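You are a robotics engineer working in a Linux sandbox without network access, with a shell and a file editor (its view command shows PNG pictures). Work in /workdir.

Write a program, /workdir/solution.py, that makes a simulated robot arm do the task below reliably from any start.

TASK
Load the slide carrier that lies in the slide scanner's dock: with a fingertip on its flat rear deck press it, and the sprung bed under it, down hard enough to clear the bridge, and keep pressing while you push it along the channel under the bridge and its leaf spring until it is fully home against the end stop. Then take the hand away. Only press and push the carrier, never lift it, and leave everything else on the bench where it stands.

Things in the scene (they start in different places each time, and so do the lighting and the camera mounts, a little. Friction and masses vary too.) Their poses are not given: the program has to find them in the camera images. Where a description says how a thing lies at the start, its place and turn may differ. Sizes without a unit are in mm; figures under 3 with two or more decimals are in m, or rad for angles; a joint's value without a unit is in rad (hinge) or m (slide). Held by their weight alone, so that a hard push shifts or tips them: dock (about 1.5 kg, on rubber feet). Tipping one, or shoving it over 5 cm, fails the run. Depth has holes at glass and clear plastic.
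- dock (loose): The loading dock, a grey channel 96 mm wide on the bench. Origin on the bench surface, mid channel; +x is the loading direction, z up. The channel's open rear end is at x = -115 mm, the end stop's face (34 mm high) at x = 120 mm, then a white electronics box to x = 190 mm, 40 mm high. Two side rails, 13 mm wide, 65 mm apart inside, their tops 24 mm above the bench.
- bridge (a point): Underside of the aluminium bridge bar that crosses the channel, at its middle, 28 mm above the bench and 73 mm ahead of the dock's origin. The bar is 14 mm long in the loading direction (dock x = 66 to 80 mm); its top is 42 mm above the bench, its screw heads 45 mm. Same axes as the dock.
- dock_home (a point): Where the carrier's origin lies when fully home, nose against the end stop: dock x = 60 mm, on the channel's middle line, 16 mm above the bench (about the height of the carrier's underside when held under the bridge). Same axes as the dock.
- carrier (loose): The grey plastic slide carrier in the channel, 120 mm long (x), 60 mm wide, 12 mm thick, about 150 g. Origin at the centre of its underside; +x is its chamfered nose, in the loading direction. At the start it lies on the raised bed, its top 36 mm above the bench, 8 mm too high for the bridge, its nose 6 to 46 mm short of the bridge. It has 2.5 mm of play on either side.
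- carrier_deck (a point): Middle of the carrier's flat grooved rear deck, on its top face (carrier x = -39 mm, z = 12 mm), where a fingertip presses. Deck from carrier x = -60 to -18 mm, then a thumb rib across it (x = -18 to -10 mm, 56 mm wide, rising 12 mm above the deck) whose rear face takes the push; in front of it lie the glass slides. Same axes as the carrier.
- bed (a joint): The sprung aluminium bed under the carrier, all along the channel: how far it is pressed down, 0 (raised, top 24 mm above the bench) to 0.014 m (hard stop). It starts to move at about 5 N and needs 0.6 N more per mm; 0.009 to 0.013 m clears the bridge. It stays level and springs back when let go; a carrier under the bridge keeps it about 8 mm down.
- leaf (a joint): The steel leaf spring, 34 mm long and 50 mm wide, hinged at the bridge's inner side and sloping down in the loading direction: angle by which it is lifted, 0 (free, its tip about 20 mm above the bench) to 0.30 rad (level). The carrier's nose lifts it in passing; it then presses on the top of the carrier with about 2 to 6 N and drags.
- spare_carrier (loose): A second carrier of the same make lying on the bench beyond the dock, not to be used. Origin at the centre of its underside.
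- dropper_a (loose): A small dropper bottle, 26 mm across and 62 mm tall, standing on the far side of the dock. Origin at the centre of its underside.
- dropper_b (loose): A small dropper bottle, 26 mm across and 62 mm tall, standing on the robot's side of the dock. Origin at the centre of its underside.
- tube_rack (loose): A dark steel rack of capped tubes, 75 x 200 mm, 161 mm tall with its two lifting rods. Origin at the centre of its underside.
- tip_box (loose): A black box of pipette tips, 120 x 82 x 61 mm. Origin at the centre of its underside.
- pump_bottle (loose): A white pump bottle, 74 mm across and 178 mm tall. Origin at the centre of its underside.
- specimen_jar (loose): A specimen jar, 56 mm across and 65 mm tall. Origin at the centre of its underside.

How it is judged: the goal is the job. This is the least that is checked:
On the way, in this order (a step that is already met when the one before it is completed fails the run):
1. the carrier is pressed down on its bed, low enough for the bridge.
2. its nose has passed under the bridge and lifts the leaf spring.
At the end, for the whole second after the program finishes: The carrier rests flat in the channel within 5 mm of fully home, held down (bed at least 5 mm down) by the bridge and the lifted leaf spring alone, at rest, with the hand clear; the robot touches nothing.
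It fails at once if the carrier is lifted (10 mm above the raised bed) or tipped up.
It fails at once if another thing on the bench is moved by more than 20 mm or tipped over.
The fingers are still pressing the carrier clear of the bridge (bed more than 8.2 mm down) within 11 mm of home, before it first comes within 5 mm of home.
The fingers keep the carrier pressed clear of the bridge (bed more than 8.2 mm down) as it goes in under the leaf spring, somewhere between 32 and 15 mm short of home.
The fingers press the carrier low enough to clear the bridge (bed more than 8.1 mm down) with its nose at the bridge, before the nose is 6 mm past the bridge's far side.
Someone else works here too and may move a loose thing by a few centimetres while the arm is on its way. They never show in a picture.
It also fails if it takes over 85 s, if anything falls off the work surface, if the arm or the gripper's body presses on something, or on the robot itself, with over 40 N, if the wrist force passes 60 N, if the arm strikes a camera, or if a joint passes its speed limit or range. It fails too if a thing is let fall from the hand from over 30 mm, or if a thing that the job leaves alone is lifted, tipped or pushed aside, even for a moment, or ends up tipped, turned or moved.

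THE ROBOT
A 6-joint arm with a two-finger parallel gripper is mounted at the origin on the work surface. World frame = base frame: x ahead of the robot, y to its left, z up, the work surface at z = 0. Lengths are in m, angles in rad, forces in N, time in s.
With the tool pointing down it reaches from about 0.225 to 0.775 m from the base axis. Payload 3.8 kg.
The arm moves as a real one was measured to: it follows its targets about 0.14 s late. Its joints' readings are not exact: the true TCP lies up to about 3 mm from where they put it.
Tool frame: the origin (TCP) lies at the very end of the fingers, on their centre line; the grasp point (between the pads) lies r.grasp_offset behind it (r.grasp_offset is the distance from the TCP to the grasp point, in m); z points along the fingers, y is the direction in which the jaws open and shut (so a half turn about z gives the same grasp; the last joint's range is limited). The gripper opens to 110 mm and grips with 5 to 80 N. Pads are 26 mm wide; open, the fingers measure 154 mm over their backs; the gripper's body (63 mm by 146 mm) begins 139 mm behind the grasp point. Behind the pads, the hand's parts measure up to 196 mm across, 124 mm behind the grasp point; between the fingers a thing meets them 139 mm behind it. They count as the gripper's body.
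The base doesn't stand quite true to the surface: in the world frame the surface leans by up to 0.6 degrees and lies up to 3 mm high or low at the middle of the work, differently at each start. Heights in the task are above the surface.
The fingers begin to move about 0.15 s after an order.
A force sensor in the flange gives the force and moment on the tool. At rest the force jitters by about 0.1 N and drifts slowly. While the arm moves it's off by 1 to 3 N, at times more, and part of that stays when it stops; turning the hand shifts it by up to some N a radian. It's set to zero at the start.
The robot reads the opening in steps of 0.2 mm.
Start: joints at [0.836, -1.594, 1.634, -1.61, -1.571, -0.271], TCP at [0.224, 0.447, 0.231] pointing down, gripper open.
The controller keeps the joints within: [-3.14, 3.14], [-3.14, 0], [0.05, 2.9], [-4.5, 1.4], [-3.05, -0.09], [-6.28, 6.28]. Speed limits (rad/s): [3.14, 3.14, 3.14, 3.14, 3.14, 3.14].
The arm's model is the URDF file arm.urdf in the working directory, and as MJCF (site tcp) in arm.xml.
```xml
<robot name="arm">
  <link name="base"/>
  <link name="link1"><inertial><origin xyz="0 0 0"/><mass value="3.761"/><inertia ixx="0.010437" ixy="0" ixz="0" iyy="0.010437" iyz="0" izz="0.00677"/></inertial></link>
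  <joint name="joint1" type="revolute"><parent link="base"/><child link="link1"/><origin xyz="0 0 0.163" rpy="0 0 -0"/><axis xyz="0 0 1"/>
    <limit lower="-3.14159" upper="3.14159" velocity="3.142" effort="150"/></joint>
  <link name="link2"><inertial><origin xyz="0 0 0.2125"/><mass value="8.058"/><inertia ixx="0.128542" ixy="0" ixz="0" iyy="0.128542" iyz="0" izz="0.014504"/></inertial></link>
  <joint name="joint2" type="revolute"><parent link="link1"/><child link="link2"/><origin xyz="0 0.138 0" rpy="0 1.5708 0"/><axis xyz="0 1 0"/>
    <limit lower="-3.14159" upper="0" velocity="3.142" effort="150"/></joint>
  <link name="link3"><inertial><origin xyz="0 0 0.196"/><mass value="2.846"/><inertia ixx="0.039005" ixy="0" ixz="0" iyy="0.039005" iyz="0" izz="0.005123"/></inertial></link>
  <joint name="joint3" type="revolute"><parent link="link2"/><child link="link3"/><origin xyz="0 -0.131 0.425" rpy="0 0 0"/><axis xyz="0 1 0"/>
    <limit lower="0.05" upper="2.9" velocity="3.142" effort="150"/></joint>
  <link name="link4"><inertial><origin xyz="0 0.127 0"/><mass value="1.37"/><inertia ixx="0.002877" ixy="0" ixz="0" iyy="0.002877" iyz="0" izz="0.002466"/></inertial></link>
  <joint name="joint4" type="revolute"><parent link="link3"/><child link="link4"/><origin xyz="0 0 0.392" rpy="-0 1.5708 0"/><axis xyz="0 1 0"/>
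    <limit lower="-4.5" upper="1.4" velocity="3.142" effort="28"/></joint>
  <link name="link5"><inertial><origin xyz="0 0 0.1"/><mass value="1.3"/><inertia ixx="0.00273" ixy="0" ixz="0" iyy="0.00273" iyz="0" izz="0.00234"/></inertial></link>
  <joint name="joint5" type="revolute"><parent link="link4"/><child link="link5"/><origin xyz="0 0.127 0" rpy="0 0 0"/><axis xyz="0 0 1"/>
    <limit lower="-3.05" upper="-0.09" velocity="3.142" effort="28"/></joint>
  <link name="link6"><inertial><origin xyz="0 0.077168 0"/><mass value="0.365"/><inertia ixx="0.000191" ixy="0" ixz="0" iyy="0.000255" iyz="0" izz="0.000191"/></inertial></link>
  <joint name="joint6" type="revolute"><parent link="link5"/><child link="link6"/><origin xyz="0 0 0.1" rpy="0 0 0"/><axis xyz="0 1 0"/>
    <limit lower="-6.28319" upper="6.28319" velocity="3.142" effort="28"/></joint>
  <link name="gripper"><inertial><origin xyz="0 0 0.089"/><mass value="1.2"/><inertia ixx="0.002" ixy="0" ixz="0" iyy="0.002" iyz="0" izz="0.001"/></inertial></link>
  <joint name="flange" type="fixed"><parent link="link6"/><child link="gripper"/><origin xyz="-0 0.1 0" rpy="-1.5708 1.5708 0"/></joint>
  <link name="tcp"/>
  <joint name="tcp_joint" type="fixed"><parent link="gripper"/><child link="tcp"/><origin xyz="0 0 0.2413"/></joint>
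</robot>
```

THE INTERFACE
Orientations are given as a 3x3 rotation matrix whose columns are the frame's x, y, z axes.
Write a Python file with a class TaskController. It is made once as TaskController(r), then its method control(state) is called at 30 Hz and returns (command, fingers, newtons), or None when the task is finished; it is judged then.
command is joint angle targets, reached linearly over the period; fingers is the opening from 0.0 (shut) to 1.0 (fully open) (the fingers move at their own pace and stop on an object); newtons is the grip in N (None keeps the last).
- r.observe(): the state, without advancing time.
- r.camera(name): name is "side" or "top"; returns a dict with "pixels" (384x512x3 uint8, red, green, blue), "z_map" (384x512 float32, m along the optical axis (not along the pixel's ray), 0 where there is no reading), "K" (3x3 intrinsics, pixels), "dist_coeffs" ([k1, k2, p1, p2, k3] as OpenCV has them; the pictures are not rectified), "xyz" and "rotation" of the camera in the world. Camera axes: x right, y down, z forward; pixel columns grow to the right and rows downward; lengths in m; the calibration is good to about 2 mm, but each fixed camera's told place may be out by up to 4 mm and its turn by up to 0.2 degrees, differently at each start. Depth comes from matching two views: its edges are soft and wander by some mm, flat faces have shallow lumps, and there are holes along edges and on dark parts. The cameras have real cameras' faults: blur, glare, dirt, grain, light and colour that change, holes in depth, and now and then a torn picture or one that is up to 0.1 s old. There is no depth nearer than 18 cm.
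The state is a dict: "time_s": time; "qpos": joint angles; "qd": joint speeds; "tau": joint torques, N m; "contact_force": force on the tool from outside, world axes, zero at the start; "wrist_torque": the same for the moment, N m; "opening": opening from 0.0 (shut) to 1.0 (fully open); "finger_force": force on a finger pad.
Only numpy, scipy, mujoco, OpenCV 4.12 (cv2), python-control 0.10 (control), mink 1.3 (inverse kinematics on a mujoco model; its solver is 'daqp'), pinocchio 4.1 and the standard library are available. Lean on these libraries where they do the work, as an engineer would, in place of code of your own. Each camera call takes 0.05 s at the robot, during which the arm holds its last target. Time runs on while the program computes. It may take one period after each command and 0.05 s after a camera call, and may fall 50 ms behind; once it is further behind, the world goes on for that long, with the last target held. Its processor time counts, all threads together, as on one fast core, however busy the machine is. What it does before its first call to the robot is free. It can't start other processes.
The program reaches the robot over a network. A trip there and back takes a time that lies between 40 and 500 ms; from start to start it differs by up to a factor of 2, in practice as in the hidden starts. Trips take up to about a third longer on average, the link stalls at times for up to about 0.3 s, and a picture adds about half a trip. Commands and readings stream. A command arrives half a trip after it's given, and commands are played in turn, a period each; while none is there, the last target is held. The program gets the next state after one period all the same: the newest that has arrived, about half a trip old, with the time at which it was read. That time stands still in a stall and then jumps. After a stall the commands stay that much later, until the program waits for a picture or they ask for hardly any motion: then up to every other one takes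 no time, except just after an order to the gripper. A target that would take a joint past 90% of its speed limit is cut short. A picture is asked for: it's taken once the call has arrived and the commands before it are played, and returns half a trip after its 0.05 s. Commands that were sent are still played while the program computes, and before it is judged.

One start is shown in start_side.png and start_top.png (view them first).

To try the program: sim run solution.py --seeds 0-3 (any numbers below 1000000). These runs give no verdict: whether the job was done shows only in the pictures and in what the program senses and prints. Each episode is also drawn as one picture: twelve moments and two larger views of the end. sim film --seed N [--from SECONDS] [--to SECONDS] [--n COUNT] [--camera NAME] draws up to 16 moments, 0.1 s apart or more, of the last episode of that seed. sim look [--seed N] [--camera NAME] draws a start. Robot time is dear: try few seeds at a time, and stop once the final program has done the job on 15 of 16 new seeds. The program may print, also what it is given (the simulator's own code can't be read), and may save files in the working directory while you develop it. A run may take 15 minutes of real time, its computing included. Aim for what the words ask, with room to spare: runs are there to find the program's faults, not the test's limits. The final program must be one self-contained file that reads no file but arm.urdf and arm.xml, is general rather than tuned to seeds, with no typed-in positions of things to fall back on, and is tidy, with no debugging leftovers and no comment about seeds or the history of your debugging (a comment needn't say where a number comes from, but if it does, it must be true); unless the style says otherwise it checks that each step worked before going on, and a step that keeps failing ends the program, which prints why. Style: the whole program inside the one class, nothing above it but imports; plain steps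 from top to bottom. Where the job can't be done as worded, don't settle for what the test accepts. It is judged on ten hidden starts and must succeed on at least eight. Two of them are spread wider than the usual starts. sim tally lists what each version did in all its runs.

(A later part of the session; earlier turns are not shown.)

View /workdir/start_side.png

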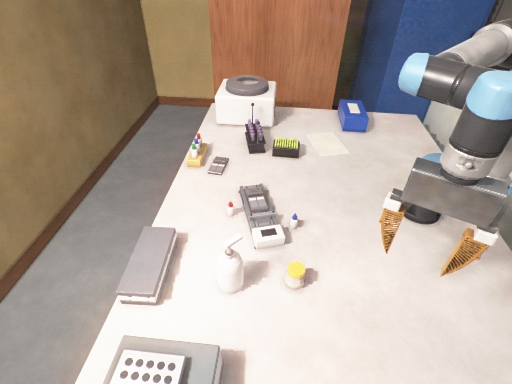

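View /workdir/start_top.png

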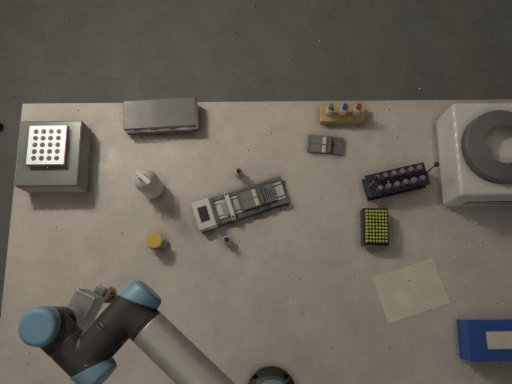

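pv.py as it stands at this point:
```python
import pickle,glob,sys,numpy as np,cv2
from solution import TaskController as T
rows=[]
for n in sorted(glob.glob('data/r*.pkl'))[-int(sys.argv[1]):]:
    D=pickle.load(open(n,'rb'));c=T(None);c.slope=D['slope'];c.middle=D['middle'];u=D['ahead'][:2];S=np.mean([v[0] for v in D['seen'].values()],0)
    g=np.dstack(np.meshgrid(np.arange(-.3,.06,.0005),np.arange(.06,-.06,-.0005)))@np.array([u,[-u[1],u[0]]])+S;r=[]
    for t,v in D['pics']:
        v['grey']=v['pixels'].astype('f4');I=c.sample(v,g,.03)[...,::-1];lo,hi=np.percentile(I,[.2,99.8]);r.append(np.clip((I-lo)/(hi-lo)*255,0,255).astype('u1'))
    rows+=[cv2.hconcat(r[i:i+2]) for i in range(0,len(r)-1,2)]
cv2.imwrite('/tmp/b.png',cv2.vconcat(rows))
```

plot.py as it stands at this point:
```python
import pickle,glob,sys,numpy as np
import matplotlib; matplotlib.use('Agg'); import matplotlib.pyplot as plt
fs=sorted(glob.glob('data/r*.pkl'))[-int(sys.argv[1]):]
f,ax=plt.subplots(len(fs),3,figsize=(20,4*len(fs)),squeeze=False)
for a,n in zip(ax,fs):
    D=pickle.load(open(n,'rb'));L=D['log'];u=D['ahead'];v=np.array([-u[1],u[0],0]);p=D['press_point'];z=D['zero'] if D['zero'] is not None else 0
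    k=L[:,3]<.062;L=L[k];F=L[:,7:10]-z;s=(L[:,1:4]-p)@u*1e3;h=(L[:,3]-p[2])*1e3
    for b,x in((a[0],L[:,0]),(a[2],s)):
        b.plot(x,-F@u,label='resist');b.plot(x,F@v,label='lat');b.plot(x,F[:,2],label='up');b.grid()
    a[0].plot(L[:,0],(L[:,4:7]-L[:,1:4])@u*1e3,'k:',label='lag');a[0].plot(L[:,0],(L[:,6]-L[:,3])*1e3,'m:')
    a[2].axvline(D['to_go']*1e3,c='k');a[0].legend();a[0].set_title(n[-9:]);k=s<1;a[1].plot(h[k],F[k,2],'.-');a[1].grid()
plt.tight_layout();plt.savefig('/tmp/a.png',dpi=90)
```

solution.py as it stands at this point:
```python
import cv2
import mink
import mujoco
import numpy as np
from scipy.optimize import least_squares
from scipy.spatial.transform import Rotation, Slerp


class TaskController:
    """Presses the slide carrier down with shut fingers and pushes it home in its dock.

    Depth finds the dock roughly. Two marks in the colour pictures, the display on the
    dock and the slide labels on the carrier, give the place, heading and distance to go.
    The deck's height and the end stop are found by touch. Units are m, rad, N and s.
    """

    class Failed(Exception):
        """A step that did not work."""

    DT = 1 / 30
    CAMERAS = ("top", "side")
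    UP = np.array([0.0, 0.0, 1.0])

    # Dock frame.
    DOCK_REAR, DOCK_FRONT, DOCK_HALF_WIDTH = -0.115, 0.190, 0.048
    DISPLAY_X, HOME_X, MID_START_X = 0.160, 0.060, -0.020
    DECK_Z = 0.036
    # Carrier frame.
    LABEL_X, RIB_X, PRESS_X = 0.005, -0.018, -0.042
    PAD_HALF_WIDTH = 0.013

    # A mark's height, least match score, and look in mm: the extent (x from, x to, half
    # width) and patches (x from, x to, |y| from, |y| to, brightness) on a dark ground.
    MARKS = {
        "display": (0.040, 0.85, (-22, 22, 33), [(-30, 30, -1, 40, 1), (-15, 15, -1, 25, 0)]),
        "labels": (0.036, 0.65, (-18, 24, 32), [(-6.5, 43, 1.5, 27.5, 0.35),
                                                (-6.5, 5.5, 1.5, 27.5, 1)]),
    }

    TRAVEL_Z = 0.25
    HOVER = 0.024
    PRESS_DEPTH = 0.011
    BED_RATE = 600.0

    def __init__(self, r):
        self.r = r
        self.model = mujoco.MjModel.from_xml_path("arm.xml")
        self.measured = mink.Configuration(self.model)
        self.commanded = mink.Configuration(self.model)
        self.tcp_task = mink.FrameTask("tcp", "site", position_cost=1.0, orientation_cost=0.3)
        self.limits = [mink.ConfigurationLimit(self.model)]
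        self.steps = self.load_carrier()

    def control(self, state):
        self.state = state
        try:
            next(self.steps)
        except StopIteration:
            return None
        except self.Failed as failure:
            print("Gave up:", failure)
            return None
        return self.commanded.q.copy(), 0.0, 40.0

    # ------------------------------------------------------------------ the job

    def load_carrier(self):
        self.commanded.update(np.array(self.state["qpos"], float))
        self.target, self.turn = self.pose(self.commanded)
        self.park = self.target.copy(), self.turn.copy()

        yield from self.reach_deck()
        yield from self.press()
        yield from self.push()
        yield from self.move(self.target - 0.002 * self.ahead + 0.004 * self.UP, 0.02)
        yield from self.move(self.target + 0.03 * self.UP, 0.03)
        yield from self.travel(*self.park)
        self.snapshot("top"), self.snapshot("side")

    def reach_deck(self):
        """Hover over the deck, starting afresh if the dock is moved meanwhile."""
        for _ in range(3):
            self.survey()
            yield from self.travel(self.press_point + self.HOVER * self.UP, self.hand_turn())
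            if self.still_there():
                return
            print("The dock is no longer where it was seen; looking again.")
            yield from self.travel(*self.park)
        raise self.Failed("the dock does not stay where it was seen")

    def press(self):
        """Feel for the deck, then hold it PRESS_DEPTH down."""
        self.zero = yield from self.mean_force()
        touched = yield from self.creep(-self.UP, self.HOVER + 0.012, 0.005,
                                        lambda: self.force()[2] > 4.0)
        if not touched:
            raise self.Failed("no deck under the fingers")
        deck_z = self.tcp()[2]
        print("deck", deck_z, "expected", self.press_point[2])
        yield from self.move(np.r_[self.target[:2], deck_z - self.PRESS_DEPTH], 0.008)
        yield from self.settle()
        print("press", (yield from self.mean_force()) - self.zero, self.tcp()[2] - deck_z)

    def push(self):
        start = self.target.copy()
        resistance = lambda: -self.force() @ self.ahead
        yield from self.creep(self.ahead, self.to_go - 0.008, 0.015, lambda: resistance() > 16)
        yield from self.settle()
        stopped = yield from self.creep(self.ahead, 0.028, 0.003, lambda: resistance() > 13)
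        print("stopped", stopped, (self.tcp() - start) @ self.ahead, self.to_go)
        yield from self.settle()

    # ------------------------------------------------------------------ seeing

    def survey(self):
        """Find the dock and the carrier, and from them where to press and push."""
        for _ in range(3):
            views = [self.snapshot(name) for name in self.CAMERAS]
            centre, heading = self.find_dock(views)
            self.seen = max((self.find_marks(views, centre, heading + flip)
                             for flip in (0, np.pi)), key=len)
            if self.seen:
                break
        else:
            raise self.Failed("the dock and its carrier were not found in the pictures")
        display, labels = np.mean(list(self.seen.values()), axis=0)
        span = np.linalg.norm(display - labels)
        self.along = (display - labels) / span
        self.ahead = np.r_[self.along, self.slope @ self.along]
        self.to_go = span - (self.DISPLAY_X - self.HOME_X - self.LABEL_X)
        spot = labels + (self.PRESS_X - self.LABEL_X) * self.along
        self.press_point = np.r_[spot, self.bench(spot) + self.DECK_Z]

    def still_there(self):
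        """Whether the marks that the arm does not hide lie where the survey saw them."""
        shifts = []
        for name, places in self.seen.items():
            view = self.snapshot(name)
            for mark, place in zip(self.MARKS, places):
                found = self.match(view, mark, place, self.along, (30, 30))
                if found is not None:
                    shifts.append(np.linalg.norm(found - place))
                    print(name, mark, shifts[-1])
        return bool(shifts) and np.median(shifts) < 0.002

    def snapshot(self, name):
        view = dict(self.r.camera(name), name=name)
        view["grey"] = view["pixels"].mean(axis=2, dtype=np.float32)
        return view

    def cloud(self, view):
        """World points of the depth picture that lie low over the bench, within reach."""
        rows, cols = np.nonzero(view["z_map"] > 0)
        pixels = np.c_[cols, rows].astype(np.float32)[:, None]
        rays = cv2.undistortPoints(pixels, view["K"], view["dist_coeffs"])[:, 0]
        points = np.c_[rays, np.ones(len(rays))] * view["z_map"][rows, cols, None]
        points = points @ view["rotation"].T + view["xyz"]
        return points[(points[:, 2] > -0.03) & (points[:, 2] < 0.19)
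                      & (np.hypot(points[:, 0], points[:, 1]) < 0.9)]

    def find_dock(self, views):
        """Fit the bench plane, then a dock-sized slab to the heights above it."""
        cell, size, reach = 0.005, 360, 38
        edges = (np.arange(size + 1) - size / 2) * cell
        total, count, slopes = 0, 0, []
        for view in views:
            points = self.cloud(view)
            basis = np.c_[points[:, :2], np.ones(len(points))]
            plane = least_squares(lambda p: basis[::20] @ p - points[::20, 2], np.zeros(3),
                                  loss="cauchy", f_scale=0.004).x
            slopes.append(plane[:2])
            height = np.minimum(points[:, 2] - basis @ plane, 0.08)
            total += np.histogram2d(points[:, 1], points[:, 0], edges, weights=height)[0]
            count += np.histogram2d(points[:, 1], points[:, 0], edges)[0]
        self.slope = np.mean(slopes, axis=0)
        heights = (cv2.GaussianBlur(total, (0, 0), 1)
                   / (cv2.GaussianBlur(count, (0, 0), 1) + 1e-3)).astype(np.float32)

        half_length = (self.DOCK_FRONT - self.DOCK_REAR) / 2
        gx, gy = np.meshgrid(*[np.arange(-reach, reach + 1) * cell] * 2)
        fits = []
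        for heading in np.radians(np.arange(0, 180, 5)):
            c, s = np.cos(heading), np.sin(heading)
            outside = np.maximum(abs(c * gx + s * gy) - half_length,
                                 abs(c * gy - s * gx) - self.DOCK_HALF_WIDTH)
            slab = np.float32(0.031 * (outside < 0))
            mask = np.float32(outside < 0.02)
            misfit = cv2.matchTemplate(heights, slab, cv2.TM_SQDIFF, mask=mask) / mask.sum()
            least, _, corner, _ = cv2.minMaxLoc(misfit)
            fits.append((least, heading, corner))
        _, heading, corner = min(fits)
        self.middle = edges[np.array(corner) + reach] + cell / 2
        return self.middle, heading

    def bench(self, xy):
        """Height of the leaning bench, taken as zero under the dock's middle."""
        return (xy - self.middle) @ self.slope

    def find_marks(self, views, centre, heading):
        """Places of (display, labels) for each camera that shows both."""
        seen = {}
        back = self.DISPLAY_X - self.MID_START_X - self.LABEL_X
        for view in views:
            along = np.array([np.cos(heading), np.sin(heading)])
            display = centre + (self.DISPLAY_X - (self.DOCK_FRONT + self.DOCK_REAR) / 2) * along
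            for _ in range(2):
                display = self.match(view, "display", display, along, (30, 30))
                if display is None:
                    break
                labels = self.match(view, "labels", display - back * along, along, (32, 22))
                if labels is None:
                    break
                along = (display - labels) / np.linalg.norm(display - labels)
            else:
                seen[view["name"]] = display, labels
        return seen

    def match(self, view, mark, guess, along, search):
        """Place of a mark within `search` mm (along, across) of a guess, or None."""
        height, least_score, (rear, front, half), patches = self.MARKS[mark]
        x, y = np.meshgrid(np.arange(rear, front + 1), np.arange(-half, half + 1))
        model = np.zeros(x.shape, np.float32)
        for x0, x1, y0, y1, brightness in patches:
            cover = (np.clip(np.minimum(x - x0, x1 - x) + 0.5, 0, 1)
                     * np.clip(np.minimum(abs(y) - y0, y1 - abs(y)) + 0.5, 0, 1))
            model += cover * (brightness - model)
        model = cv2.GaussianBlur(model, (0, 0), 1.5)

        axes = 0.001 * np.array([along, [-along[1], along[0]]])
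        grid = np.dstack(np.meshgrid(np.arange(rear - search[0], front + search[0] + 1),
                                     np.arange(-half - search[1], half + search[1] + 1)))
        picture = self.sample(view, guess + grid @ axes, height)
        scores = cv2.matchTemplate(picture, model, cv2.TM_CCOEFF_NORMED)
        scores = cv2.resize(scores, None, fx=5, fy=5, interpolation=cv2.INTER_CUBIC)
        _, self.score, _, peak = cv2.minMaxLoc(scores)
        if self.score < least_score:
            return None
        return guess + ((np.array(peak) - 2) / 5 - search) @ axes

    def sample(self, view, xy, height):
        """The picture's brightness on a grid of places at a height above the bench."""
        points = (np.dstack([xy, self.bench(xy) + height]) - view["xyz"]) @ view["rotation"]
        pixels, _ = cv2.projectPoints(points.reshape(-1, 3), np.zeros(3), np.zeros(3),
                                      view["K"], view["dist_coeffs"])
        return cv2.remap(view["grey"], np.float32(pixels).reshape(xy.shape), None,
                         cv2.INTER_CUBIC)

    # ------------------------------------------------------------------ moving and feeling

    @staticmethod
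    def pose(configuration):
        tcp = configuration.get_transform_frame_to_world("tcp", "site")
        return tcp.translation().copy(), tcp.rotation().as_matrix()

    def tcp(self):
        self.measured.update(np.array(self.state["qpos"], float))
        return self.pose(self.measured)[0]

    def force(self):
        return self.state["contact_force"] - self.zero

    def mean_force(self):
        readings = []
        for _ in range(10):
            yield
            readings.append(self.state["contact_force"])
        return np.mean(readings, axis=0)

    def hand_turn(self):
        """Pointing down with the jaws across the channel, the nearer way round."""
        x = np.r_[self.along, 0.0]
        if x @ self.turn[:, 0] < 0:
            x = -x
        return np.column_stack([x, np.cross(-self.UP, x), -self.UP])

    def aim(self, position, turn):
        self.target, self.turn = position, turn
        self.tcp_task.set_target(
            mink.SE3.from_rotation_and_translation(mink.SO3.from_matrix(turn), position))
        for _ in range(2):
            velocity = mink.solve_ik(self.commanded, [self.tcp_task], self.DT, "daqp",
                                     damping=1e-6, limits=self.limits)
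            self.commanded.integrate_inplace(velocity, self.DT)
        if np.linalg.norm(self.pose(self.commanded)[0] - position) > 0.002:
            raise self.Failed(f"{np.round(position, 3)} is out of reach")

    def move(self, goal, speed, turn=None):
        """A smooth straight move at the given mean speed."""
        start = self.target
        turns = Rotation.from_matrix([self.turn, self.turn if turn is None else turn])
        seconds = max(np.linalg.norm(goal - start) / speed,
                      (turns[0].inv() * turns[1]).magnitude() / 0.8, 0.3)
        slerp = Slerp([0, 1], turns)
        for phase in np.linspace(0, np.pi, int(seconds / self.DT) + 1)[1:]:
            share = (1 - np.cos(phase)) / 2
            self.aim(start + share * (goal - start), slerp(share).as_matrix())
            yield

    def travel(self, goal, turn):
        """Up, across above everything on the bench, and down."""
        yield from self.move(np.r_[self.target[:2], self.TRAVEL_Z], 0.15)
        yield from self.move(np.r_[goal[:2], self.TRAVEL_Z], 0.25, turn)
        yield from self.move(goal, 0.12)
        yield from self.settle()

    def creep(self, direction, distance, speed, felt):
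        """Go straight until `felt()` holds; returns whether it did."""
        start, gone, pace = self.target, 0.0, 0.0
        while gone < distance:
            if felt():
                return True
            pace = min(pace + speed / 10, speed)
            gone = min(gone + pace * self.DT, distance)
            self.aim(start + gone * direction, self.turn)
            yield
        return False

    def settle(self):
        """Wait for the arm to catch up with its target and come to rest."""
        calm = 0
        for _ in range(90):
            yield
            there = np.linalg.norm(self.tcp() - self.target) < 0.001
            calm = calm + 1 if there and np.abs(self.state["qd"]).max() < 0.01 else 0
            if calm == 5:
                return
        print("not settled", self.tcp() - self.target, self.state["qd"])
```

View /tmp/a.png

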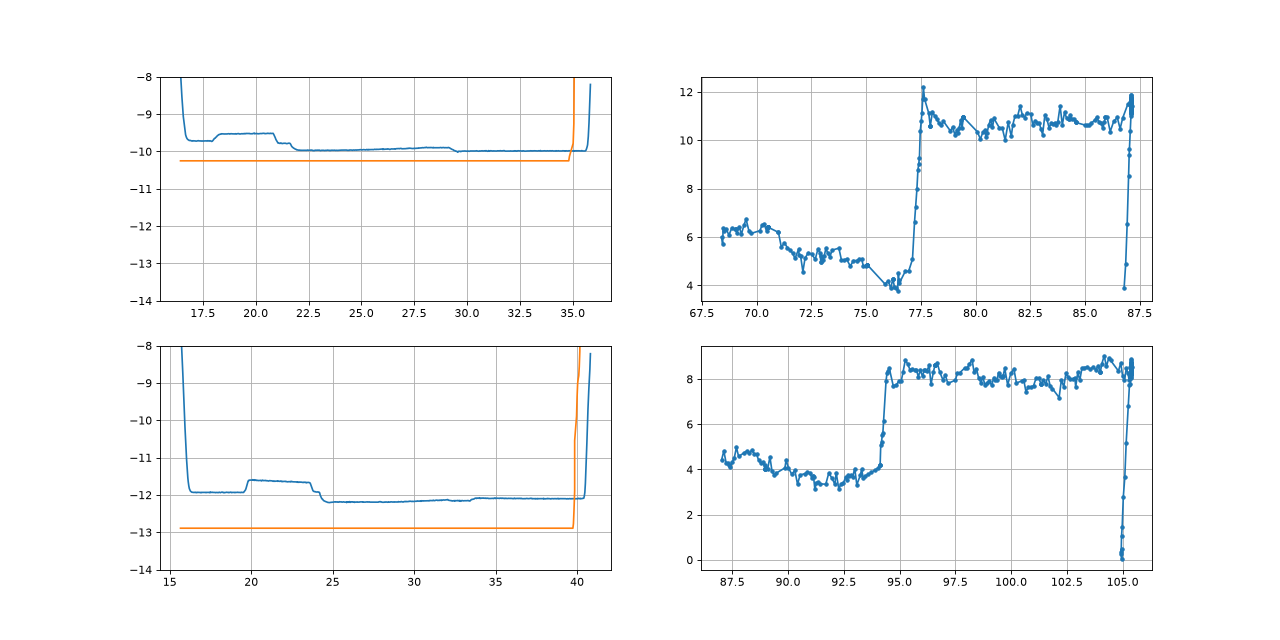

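```bash
cd /workdir; cat > solution.py <<'E'
from collections import deque

import cv2
import mink
import mujoco
import numpy as np
from scipy.optimize import least_squares
from scipy.spatial.transform import Rotation, Slerp


class TaskController:
    """Presses the slide carrier down with shut fingers and pushes it home in its dock.

    Depth finds the dock roughly. Two marks in the colour pictures, the display on the
    dock and the slide labels on the carrier, give the place, heading and distance to go.
    The deck's height and the end stop are found by touch. The steps are generators that
    yield once per control period. Units are m, rad, N and s unless stated.
    """

    class Failed(Exception):
        """A step that did not work."""

    DT = 1 / 30
    GRIP = 40.0
    UP = np.array([0.0, 0.0, 1.0])

    # In the dock's frame.
    DOCK_REAR, DOCK_FRONT, DOCK_HALF_WIDTH, DOCK_MEAN_HEIGHT = -0.115, 0.190, 0.048, 0.031
    DISPLAY_X, HOME_X, MID_START_X = 0.160, 0.060, -0.020
    DISPLAY_Z, DECK_Z, LOADED_DECK_Z = 0.040, 0.036, 0.028
    # In the carrier's frame.
    LABEL_X, PRESS_X = 0.005, -0.043

    # Windows round the marks, in mm: x from, x to, half width. DECK is about the labels.
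    DISPLAY, LABELS, DECK = (-22, 22, 33), (-18, 24, 32), (-77, -23, 26)
    # How the marks look, in mm: x from, x to, |y| from, |y| to, brightness on a dark ground.
    DISPLAY_LOOK = [(-30, 30, -1, 40, 1.0), (-15, 15, -1, 25, 0.0)]
    LABELS_LOOK = [(-6.5, 43, 1.5, 27.5, 0.35), (-6.5, 5.5, 1.5, 27.5, 1.0)]

    TRAVEL_Z = 0.25        # above the tallest thing on the bench
    HOVER = 0.024          # above the deck, clear of the rib
    PRESS_DEPTH = 0.011    # middle of the range that clears the bridge
    BED_RATE = 600.0
    MAX_SLIP = 0.020       # how far the fingers may slide on the deck before meeting the rib
    STOP_STEP = 2.2        # rise in resistance that marks the end stop
    JAM_FORCE = 14.0
    HOME_TOLERANCE = 0.003

    def __init__(self, r):
        self.r = r
        model = mujoco.MjModel.from_xml_path("arm.xml")
        self.measured = mink.Configuration(model)
        self.commanded = mink.Configuration(model)
        self.tcp_task = mink.FrameTask("tcp", "site", position_cost=1.0, orientation_cost=0.3)
        self.limits = [mink.ConfigurationLimit(model)]
        self.history = deque(maxlen=600)
        self.steps = self.run()

    def control(self, state):
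        self.state = state
        self.measured.update(np.array(state["qpos"], float))
        self.tcp = self.pose(self.measured)[0]
        self.history.append(np.r_[self.tcp, state["contact_force"]])
        try:
            next(self.steps)
        except StopIteration:
            return None
        return self.commanded.q.copy(), 0.0, self.GRIP

    # ------------------------------------------------------------------ the job

    def run(self):
        self.commanded.update(np.array(self.state["qpos"], float))
        self.target, self.turn = self.park = self.pose(self.commanded)
        try:
            yield from self.reach_deck()
            yield from self.press()
            yield from self.push()
            yield from self.seat()
        except self.Failed as failure:
            print("Gave up:", failure)
            yield from self.move(np.r_[self.target[:2], self.TRAVEL_Z], 0.08)

    def reach_deck(self):
        """Hover over the deck, starting afresh if the dock is moved meanwhile."""
        for _ in range(3):
            self.survey()
            yield from self.travel(self.press_point + self.HOVER * self.UP, self.hand_turn())
            if self.still_there():
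                return
            print("The dock or carrier has been moved; looking again.")
            yield from self.travel(*self.park)
        raise self.Failed("the dock does not stay where it was seen")

    def press(self):
        """Feel for the deck, then hold it PRESS_DEPTH down."""
        for _ in range(2):
            hover = self.target
            deck_z = yield from self.feel_deck()
            if deck_z < self.press_point[2] + 0.008:
                break
            print("Touched too high, as on the rib; trying further back.")
            yield from self.move(hover, 0.03)
            yield from self.move(hover - 0.008 * self.ahead, 0.02)
            yield from self.settle()
        else:
            raise self.Failed("the fingers meet something above the deck")

        # The second pass takes up the arm's give under the load.
        for _ in range(2):
            shortfall = self.tcp[2] - (deck_z - self.PRESS_DEPTH)
            yield from self.move(self.target - shortfall * self.UP, 0.008)
            yield from self.settle()
        depth, force = deck_z - self.tcp[2], self.force(10)[2]
        print(f"Pressed {depth * 1e3:.1f} mm down with {force:.1f} N.")
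        if abs(depth - self.PRESS_DEPTH) > 0.001 or not 6.0 < force < 16.0:
            raise self.Failed("the bed does not go down as it should")

    def feel_deck(self):
        """Go down into the bed's spring; returns the TCP's height at first touch."""
        self.zero = np.array(self.history)[-10:, 3:].mean(axis=0)
        self.history.clear()
        touched = yield from self.creep(-self.UP, self.HOVER + 0.018, 0.005,
                                        lambda: self.force(3)[2] > 4.5)
        if not touched:
            raise self.Failed("there is no deck under the fingers")
        yield from self.settle()

        # Force is level in the air, jumps by the preload, then grows at the bed's rate.
        z, force = np.array(self.history)[:, [2, 5]].T

        def misfit(touch_z):
            rest = force - self.BED_RATE * np.maximum(touch_z - z, 0)
            return sum(len(part) * part.var() for part in (rest[z < touch_z], rest[z >= touch_z]))

        return min(np.arange(z.min() + 0.0002, z.max(), 0.0001), key=misfit)

    def push(self):
        """Push under the bridge and the leaf, to just short of the earliest end stop."""
        jammed = yield from self.creep(self.ahead, self.to_go - 0.002, 0.015,
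                                       lambda: -self.force(3) @ self.ahead > self.JAM_FORCE)
        if jammed:
            raise self.Failed("the carrier jams in the channel")
        yield from self.settle()

    def seat(self):
        """Ease up to the end stop, take the hand away and check; go back once if short."""
        for last_try in (False, True):
            felt = yield from self.feel_stop()
            end, turn = self.target, self.turn
            yield from self.move(end - 0.001 * self.ahead, 0.003)
            yield from self.move(end - 0.002 * self.ahead + 0.006 * self.UP, 0.012)
            yield from self.travel(*self.park)

            gap = self.gap_to_home()
            if gap is None and felt:
                print("The end stop was felt, but the pictures do not show the carrier.")
                return
            if gap is not None and gap < self.HOME_TOLERANCE:
                print(f"The carrier is home (gap seen: {gap * 1e3:.1f} mm).")
                return
            if gap is None or gap > self.MAX_SLIP or last_try or self.state["time_s"] > 60:
                raise self.Failed("the carrier has not reached the end stop")
            print(f"The carrier is {gap * 1e3:.1f} mm short; pushing again.")
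            behind = end - 0.004 * self.ahead
            yield from self.travel(behind + self.HOVER * self.UP, turn)
            yield from self.move(behind, 0.015)
            yield from self.move(end + (gap - self.HOME_TOLERANCE) * self.ahead, 0.005)
            yield from self.settle()

    def feel_stop(self):
        """Creep until the resistance steps up for good; returns whether it did.

        The dock slides at little more than the carrier's own drag, so the test is a
        small rise over the drag of the last few millimetres, and the pace is slow.
        """
        def risen(samples):
            history = np.array(self.history)
            behind = (self.tcp - history[:, :3]) @ self.ahead
            resistance = -history[:, 3:] @ self.ahead
            drag = resistance[(behind > 0.001) & (behind < 0.004)]
            return len(drag) > 0 and (resistance[-samples:].mean()
                                      > np.percentile(drag, 35) + self.STOP_STEP)

        limit = self.target @ self.ahead + self.MAX_SLIP + 0.002
        while (yield from self.creep(self.ahead, limit - self.target @ self.ahead, 0.0015,
                                     lambda: risen(4))):
            yield from self.settle()
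            if risen(15):
                return True
        yield from self.settle()
        return risen(15)

    # ------------------------------------------------------------------ seeing

    def survey(self):
        """Find the dock and the carrier, and from them where to press and push."""
        self.sightings = []
        for _ in range(3):
            views = [self.snapshot("top"), self.snapshot("side")]
            heading = self.find_dock(views)
            found = max((self.find_marks(views, heading + flip) for flip in (0, np.pi)), key=len)
            spans = [display - labels for _, display, labels in found]
            if len(found) == 2 and np.linalg.norm(spans[0] - spans[1]) < 0.004:
                self.sightings = found
                break
            self.sightings = found[:1] or self.sightings
        if not self.sightings:
            raise self.Failed("the dock and its carrier were not found in the pictures")

        display, labels = np.mean([sighting[1:] for sighting in self.sightings], axis=0)
        span = np.linalg.norm(display - labels)
        self.along = (display - labels) / span
        self.ahead = np.r_[self.along, self.slope @ self.along]
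        self.to_go = span - (self.DISPLAY_X - self.HOME_X - self.LABEL_X)
        spot = labels + (self.PRESS_X - self.LABEL_X) * self.along
        self.press_point = np.r_[spot, self.bench(spot) + self.DECK_Z]

    def still_there(self):
        """Whether the marks that the arm does not hide lie where the survey saw them."""
        for _ in range(2):
            shifts = {}
            for old, display, labels in self.sightings:
                new = self.snapshot(old["name"])
                for place, window, z in ((display, self.DISPLAY, self.DISPLAY_Z),
                                         (labels, self.LABELS, self.DECK_Z)):
                    look = self.cut(old, place, self.along, window, z)
                    found = self.match(new, look, place, self.along, window, z, (45, 30), 0.85)
                    if found is not None:
                        shifts.setdefault(window, []).append(np.linalg.norm(found - place))
            if shifts and all(min(shift) < 0.002 for shift in shifts.values()):
                return True
        return False

    def gap_to_home(self):
        """How far the loaded carrier is from the end stop, or None if it is not seen."""
        along, home_span = self.along, self.DISPLAY_X - self.HOME_X - self.LABEL_X
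        for old, display, labels in self.sightings * 2:
            new = self.snapshot(old["name"])
            look = self.cut(old, display, along, self.DISPLAY, self.DISPLAY_Z)
            display = self.match(new, look, display, along, self.DISPLAY, self.DISPLAY_Z,
                                 (30, 30), 0.85)
            if display is None:
                continue
            look = self.cut(old, labels, along, self.DECK, self.DECK_Z)
            labels = self.match(new, look, display - (home_span + 0.025) * along, along,
                                self.DECK, self.LOADED_DECK_Z, (32, 6), 0.6)
            if labels is not None:
                return (display - labels) @ along - home_span
        return None

    def snapshot(self, name):
        view = dict(self.r.camera(name), name=name)
        view["grey"] = view["pixels"].mean(axis=2, dtype=np.float32)
        return view

    @staticmethod
    def cloud(view):
        """World points of the depth picture that lie low over the bench, near the robot."""
        rows, cols = np.nonzero(view["z_map"] > 0)
        pixels = np.c_[cols, rows].astype(np.float32)[:, None]
        rays = cv2.undistortPoints(pixels, view["K"], view["dist_coeffs"])[:, 0]
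        points = np.c_[rays, np.ones(len(rays))] * view["z_map"][rows, cols, None]
        points = points @ view["rotation"].T + view["xyz"]
        return points[(points[:, 2] > -0.03) & (points[:, 2] < 0.19)
                      & (np.hypot(points[:, 0], points[:, 1]) < 0.9)]

    def find_dock(self, views):
        """Fit the bench's slope and the dock's middle; returns its heading, to a half turn."""
        cell, size, reach = 0.005, 360, 38
        edges = (np.arange(size + 1) - size / 2) * cell
        total, count, slopes = 0, 0, []
        for view in views:
            points = self.cloud(view)
            basis = np.c_[points[:, :2], np.ones(len(points))]
            plane = least_squares(lambda p: basis[::20] @ p - points[::20, 2], np.zeros(3),
                                  loss="cauchy", f_scale=0.004).x
            slopes.append(plane[:2])
            height = np.minimum(points[:, 2] - basis @ plane, 0.08)
            total += np.histogram2d(points[:, 1], points[:, 0], [edges] * 2, weights=height)[0]
            count += np.histogram2d(points[:, 1], points[:, 0], [edges] * 2)[0]
        self.slope = np.mean(slopes, axis=0)
        heights = np.float32(cv2.GaussianBlur(total, (0, 0), 1)
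                             / (cv2.GaussianBlur(count, (0, 0), 1) + 1e-3))

        # Slide a dock-sized slab with a bare margin over the map of heights.
        half_length = (self.DOCK_FRONT - self.DOCK_REAR) / 2
        x, y = np.meshgrid(*[np.arange(-reach, reach + 1) * cell] * 2)
        fits = []
        for heading in np.radians(np.arange(0, 180, 5)):
            c, s = np.cos(heading), np.sin(heading)
            outside = np.maximum(abs(c * x + s * y) - half_length,
                                 abs(c * y - s * x) - self.DOCK_HALF_WIDTH)
            slab = np.float32(self.DOCK_MEAN_HEIGHT * (outside < 0))
            mask = np.float32(outside < 0.02)
            misfit = cv2.matchTemplate(heights, slab, cv2.TM_SQDIFF, mask=mask) / mask.sum()
            least, _, corner, _ = cv2.minMaxLoc(misfit)
            fits.append((least, heading, corner))
        _, heading, corner = min(fits)
        self.middle = edges[np.array(corner) + reach] + cell / 2
        return heading

    def bench(self, xy):
        """Height of the leaning bench, taken as zero under the dock's middle."""
        return (xy - self.middle) @ self.slope

    def find_marks(self, views, heading):
        """(view, place of the display, place of the labels) for each view that shows both."""
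        display_look = self.draw(self.DISPLAY, self.DISPLAY_LOOK)
        labels_look = self.draw(self.LABELS, self.LABELS_LOOK)
        to_display = self.DISPLAY_X - (self.DOCK_FRONT + self.DOCK_REAR) / 2
        to_labels = self.MID_START_X + self.LABEL_X - self.DISPLAY_X
        found = []
        for view in views:
            along = np.array([np.cos(heading), np.sin(heading)])
            display = self.middle + to_display * along
            for _ in range(2):
                display = self.match(view, display_look, display, along, self.DISPLAY,
                                     self.DISPLAY_Z, (30, 30), 0.85)
                if display is None:
                    break
                labels = self.match(view, labels_look, display + to_labels * along, along,
                                    self.LABELS, self.DECK_Z, (32, 22), 0.65)
                if labels is None:
                    break
                along = (display - labels) / np.linalg.norm(display - labels)
            else:
                found.append((view, display, labels))
        return found

    @staticmethod
    def grid(window):
        rear, front, half = window
        return np.meshgrid(np.arange(rear, front + 1), np.arange(-half, half + 1))

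    def draw(self, window, patches):
        """A slightly blurred drawing of a mark, 1 mm to the pixel."""
        x, y = self.grid(window)
        look = np.zeros(x.shape, np.float32)
        for x0, x1, y0, y1, brightness in patches:
            cover = (np.clip(np.minimum(x - x0, x1 - x) + 0.5, 0, 1)
                     * np.clip(np.minimum(abs(y) - y0, y1 - abs(y)) + 0.5, 0, 1))
            look += cover * (brightness - look)
        return cv2.GaussianBlur(look, (0, 0), 1.5)

    def cut(self, view, place, along, window, z):
        """A window at height z over the bench as if seen from above, 1 mm to the pixel."""
        axes = 0.001 * np.array([along, [-along[1], along[0]]])
        xy = place + np.dstack(self.grid(window)) @ axes
        points = (np.dstack([xy, self.bench(xy) + z]) - view["xyz"]) @ view["rotation"]
        pixels, _ = cv2.projectPoints(points.reshape(-1, 3), np.zeros(3), np.zeros(3),
                                      view["K"], view["dist_coeffs"])
        return cv2.remap(view["grey"], np.float32(pixels).reshape(xy.shape), None,
                         cv2.INTER_CUBIC)

    def match(self, view, look, guess, along, window, z, search, least_score):
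        """Where `look` lies within `search` mm (along, across) of a guess, or None."""
        wider = np.add(window, (-search[0], search[0], search[1]))
        scores = cv2.matchTemplate(self.cut(view, guess, along, wider, z), look,
                                   cv2.TM_CCOEFF_NORMED)
        scores = cv2.resize(scores, None, fx=5, fy=5, interpolation=cv2.INTER_CUBIC)
        _, score, _, peak = cv2.minMaxLoc(scores)
        if score < least_score:
            return None
        forward, left = 0.001 * ((np.array(peak) - 2) / 5 - search)
        return guess + forward * along + left * np.array([-along[1], along[0]])

    # ------------------------------------------------------------------ moving and feeling

    @staticmethod
    def pose(configuration):
        tcp = configuration.get_transform_frame_to_world("tcp", "site")
        return tcp.translation().copy(), tcp.rotation().as_matrix()

    def force(self, samples):
        """Mean of the latest force readings, less the reading in free air."""
        latest = list(self.history)[-samples:]
        return np.mean(latest, axis=0)[3:] - self.zero if latest else np.zeros(3)

    def hand_turn(self):
        """Pointing down with the jaws across the channel, the nearer way round."""
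        x = np.r_[self.along, 0.0]
        if x @ self.turn[:, 0] < 0:
            x = -x
        return np.column_stack([x, np.cross(-self.UP, x), -self.UP])

    def aim(self, position, turn):
        self.target, self.turn = position, turn
        self.tcp_task.set_target(
            mink.SE3.from_rotation_and_translation(mink.SO3.from_matrix(turn), position))
        for _ in range(2):
            velocity = mink.solve_ik(self.commanded, [self.tcp_task], self.DT, "daqp",
                                     damping=1e-6, limits=self.limits)
            self.commanded.integrate_inplace(velocity, self.DT)

    def move(self, goal, speed, turn=None):
        """A smooth straight move at the given mean speed."""
        start = self.target
        turns = Rotation.from_matrix([self.turn, self.turn if turn is None else turn])
        seconds = max(np.linalg.norm(goal - start) / speed,
                      (turns[0].inv() * turns[1]).magnitude() / 0.8, 0.3)
        slerp = Slerp([0, 1], turns)
        for phase in np.linspace(0, np.pi, int(seconds / self.DT) + 1)[1:]:
            share = (1 - np.cos(phase)) / 2
            self.aim(start + share * (goal - start), slerp(share).as_matrix())
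            yield

    def travel(self, goal, turn):
        """Up, across above everything on the bench, and down."""
        yield from self.move(np.r_[self.target[:2], self.TRAVEL_Z], 0.18)
        yield from self.move(np.r_[goal[:2], self.TRAVEL_Z], 0.28, turn)
        yield from self.move(goal, 0.14)
        yield from self.settle()

    def creep(self, direction, distance, speed, felt):
        """Go straight until `felt()` holds; returns whether it did."""
        start, gone, pace = self.target, 0.0, 0.0
        while gone < distance:
            pace = min(pace + speed / 10, speed)
            gone = min(gone + pace * self.DT, distance)
            self.aim(start + gone * direction, self.turn)
            yield
            if felt():
                return True
        return False

    def settle(self):
        """Wait out the network's delay, until the arm rests at its target."""
        calm = 0
        for tick in range(150):
            yield
            there = np.linalg.norm(self.tcp - self.target) < 0.004
            calm = calm + 1 if there and np.abs(self.state["qd"]).max() < 0.01 else 0
            if tick >= 33 and calm >= 8:
                return
        raise self.Failed(f"the hand does not come to rest at {np.round(self.target, 3)}")
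E
sed -i 's/^        latest = list(self.history)\[-samples:\]$/        return np.mean(list(self.history)[-samples:], axis=0)[3:] - self.zero/; /if latest else np.zeros/d' solution.py
cat > mkdev.sh <<'E'
#!/bin/bash
cat solution.py - > dev.py <<'P'

import pickle, time
_Base = TaskController
class TaskController(_Base):
    def __init__(s, r):
        super().__init__(r); s.log=[]; s.pics=[]
    def snapshot(s, name):
        v=super().snapshot(name); s.pics.append((s.state['time_s'],{k:x for k,x in v.items() if k!='grey'})); return v
    def feel_deck(s):
        z=yield from super().feel_deck(); print('  deck err %.1f cams %d'%((z-s.press_point[2])*1e3,len(s.sightings))); return z
    def feel_stop(s):
        f=yield from super().feel_stop(); print('  felt',f,'slip+over %.1f'%(((s.tcp-s.press_point)[:2]@s.along-s.to_go)*1e3)); return f
    def gap_to_home(s):
        g=super().gap_to_home(); old,d,_=s.sightings[0]; new=dict([v for t,v in s.pics if v['name']==old['name']][-1]); new['grey']=new['pixels'].mean(2,dtype='f4')
        p=s.match(new,s.cut(old,d,s.along,s.DISPLAY,.04),d,s.along,s.DISPLAY,.04,(30,30),.5); print('  dock shift %.1f'%(np.linalg.norm(p-d)*1e3))
        s.snapshot('side'); return g
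    def control(s, st):
        out=super().control(st)
        s.log.append(np.r_[st['time_s'],s.tcp,s.target,st['contact_force'],st['wrist_torque'],st['opening']])
        if out is None:
            n='data/r%d.pkl'%(time.time()*1000); print(' ',n)
            pickle.dump(dict(log=np.array(s.log),pics=s.pics,seen={v['name']:(a,b) for v,a,b in s.sightings},**{k:getattr(s,k,None) for k in('ahead','to_go','press_point','slope','middle','zero')}),open(n,'wb'))
        return out
P
E
./mkdev.sh
cat > pv.py <<'E'
import pickle,glob,sys,numpy as np,cv2
from solution import TaskController as T
rows=[]
for n in sorted(glob.glob('data/r*.pkl'))[-int(sys.argv[1]):]:
    D=pickle.load(open(n,'rb'));c=T(None);c.slope=D['slope'];c.middle=D['middle'];u=D['ahead'][:2];S=np.mean([v[0] for v in D['seen'].values()],0);r=[]
    top=[v for t,v in D['pics'] if v['name']=='top'];side=[v for t,v in D['pics'] if v['name']=='side']
    for v in(top[0],top[-1],side[-1]):
        v['grey']=v['pixels'].astype('f4');I=c.cut(v,S,u,(-300,60,60),.03)[::-1,:,::-1];lo,hi=np.percentile(I,[.2,99.8]);r.append(cv2.resize(np.clip((I-lo)/(hi-lo)*255,0,255).astype('u1'),(540,180)))
    d=cv2.absdiff(top[0]['pixels'],top[-1]['pixels'])[80:290];r.append(cv2.resize(cv2.convertScaleAbs(d,alpha=4),(440,180)))
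    rows.append(cv2.hconcat(r))
cv2.imwrite('/tmp/b.png',cv2.vconcat(rows))
E
sed -i 's/k=L\[:,3\]<.062/k=(L[:,3]<.062)\&(L[:,6]<.062)/; s/a\[0\].legend()/a[0].set_ylim(-4,16);a[0].legend()/' plot.py
sim run dev.py --seeds 2-5; python3 plot.py 4; python3 pv.py 4
```

View /tmp/a.png

View /tmp/b.png

```text
seed 2: ran (40.73 s, 0.27 s of it while the program computed)
  peaks (forces smoothed over 0.04 s; joint_speed as a share of its limit): {'wrist_N': 12.31, 'joint_speed': 0.33}
  printed:
      deck err -1.8 cams 2
    Pressed 11.0 mm down with 9.8 N.
      felt True slip+over 5.3
      dock shift 0.0
    The carrier is home (gap seen: 0.4 mm).
      data/r1799224428940.pkl
seed 3: ran (47.38 s, 0.28 s of it while the program computed)
  peaks (forces smoothed over 0.04 s; joint_speed as a share of its limit): {'wrist_N': 11.35, 'joint_speed': 0.44}
  printed:
      deck err -4.0 cams 2
    Pressed 11.0 mm down with 10.3 N.
      felt True slip+over 13.8
      dock shift 0.2
    The carrier is home (gap seen: 0.2 mm).
      data/r1799224431540.pkl
seed 4: ran (46.27 s, 0.28 s of it while the program computed)
  peaks (forces smoothed over 0.04 s; joint_speed as a share of its limit): {'wrist_N': 12.34, 'joint_speed': 0.3}
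  printed:
      deck err 1.6 cams 2
    Pressed 11.0 mm down with 9.8 N.
      felt True slip+over 13.0
      dock shift 0.3
    The carrier is home (gap seen: 1.4 mm).
      data/r1799224437334.pkl
seed 5: ran (47.36 s, 0.25 s of it while the program computed)
  peaks (forces smoothed over 0.04 s; joint_speed as a share of its limit): {'wrist_N': 10.25, 'joint_speed': 0.33}
  printed:
      deck err -1.9 cams 2
    Pressed 11.0 mm down with 9.2 N.
      felt True slip+over 12.1
      dock shift 0.4
    The carrier is home (gap seen: -0.6 mm).
      data/r1799224431872.pkl
seed 2 drawn, picture: /workdir/pics/film_14_2.png
seed 3 drawn, picture: /workdir/pics/film_14_3.png
seed 4 drawn, picture: /workdir/pics/film_14_4.png
seed 5 drawn, picture: /workdir/pics/film_14_5.png
4 run
```

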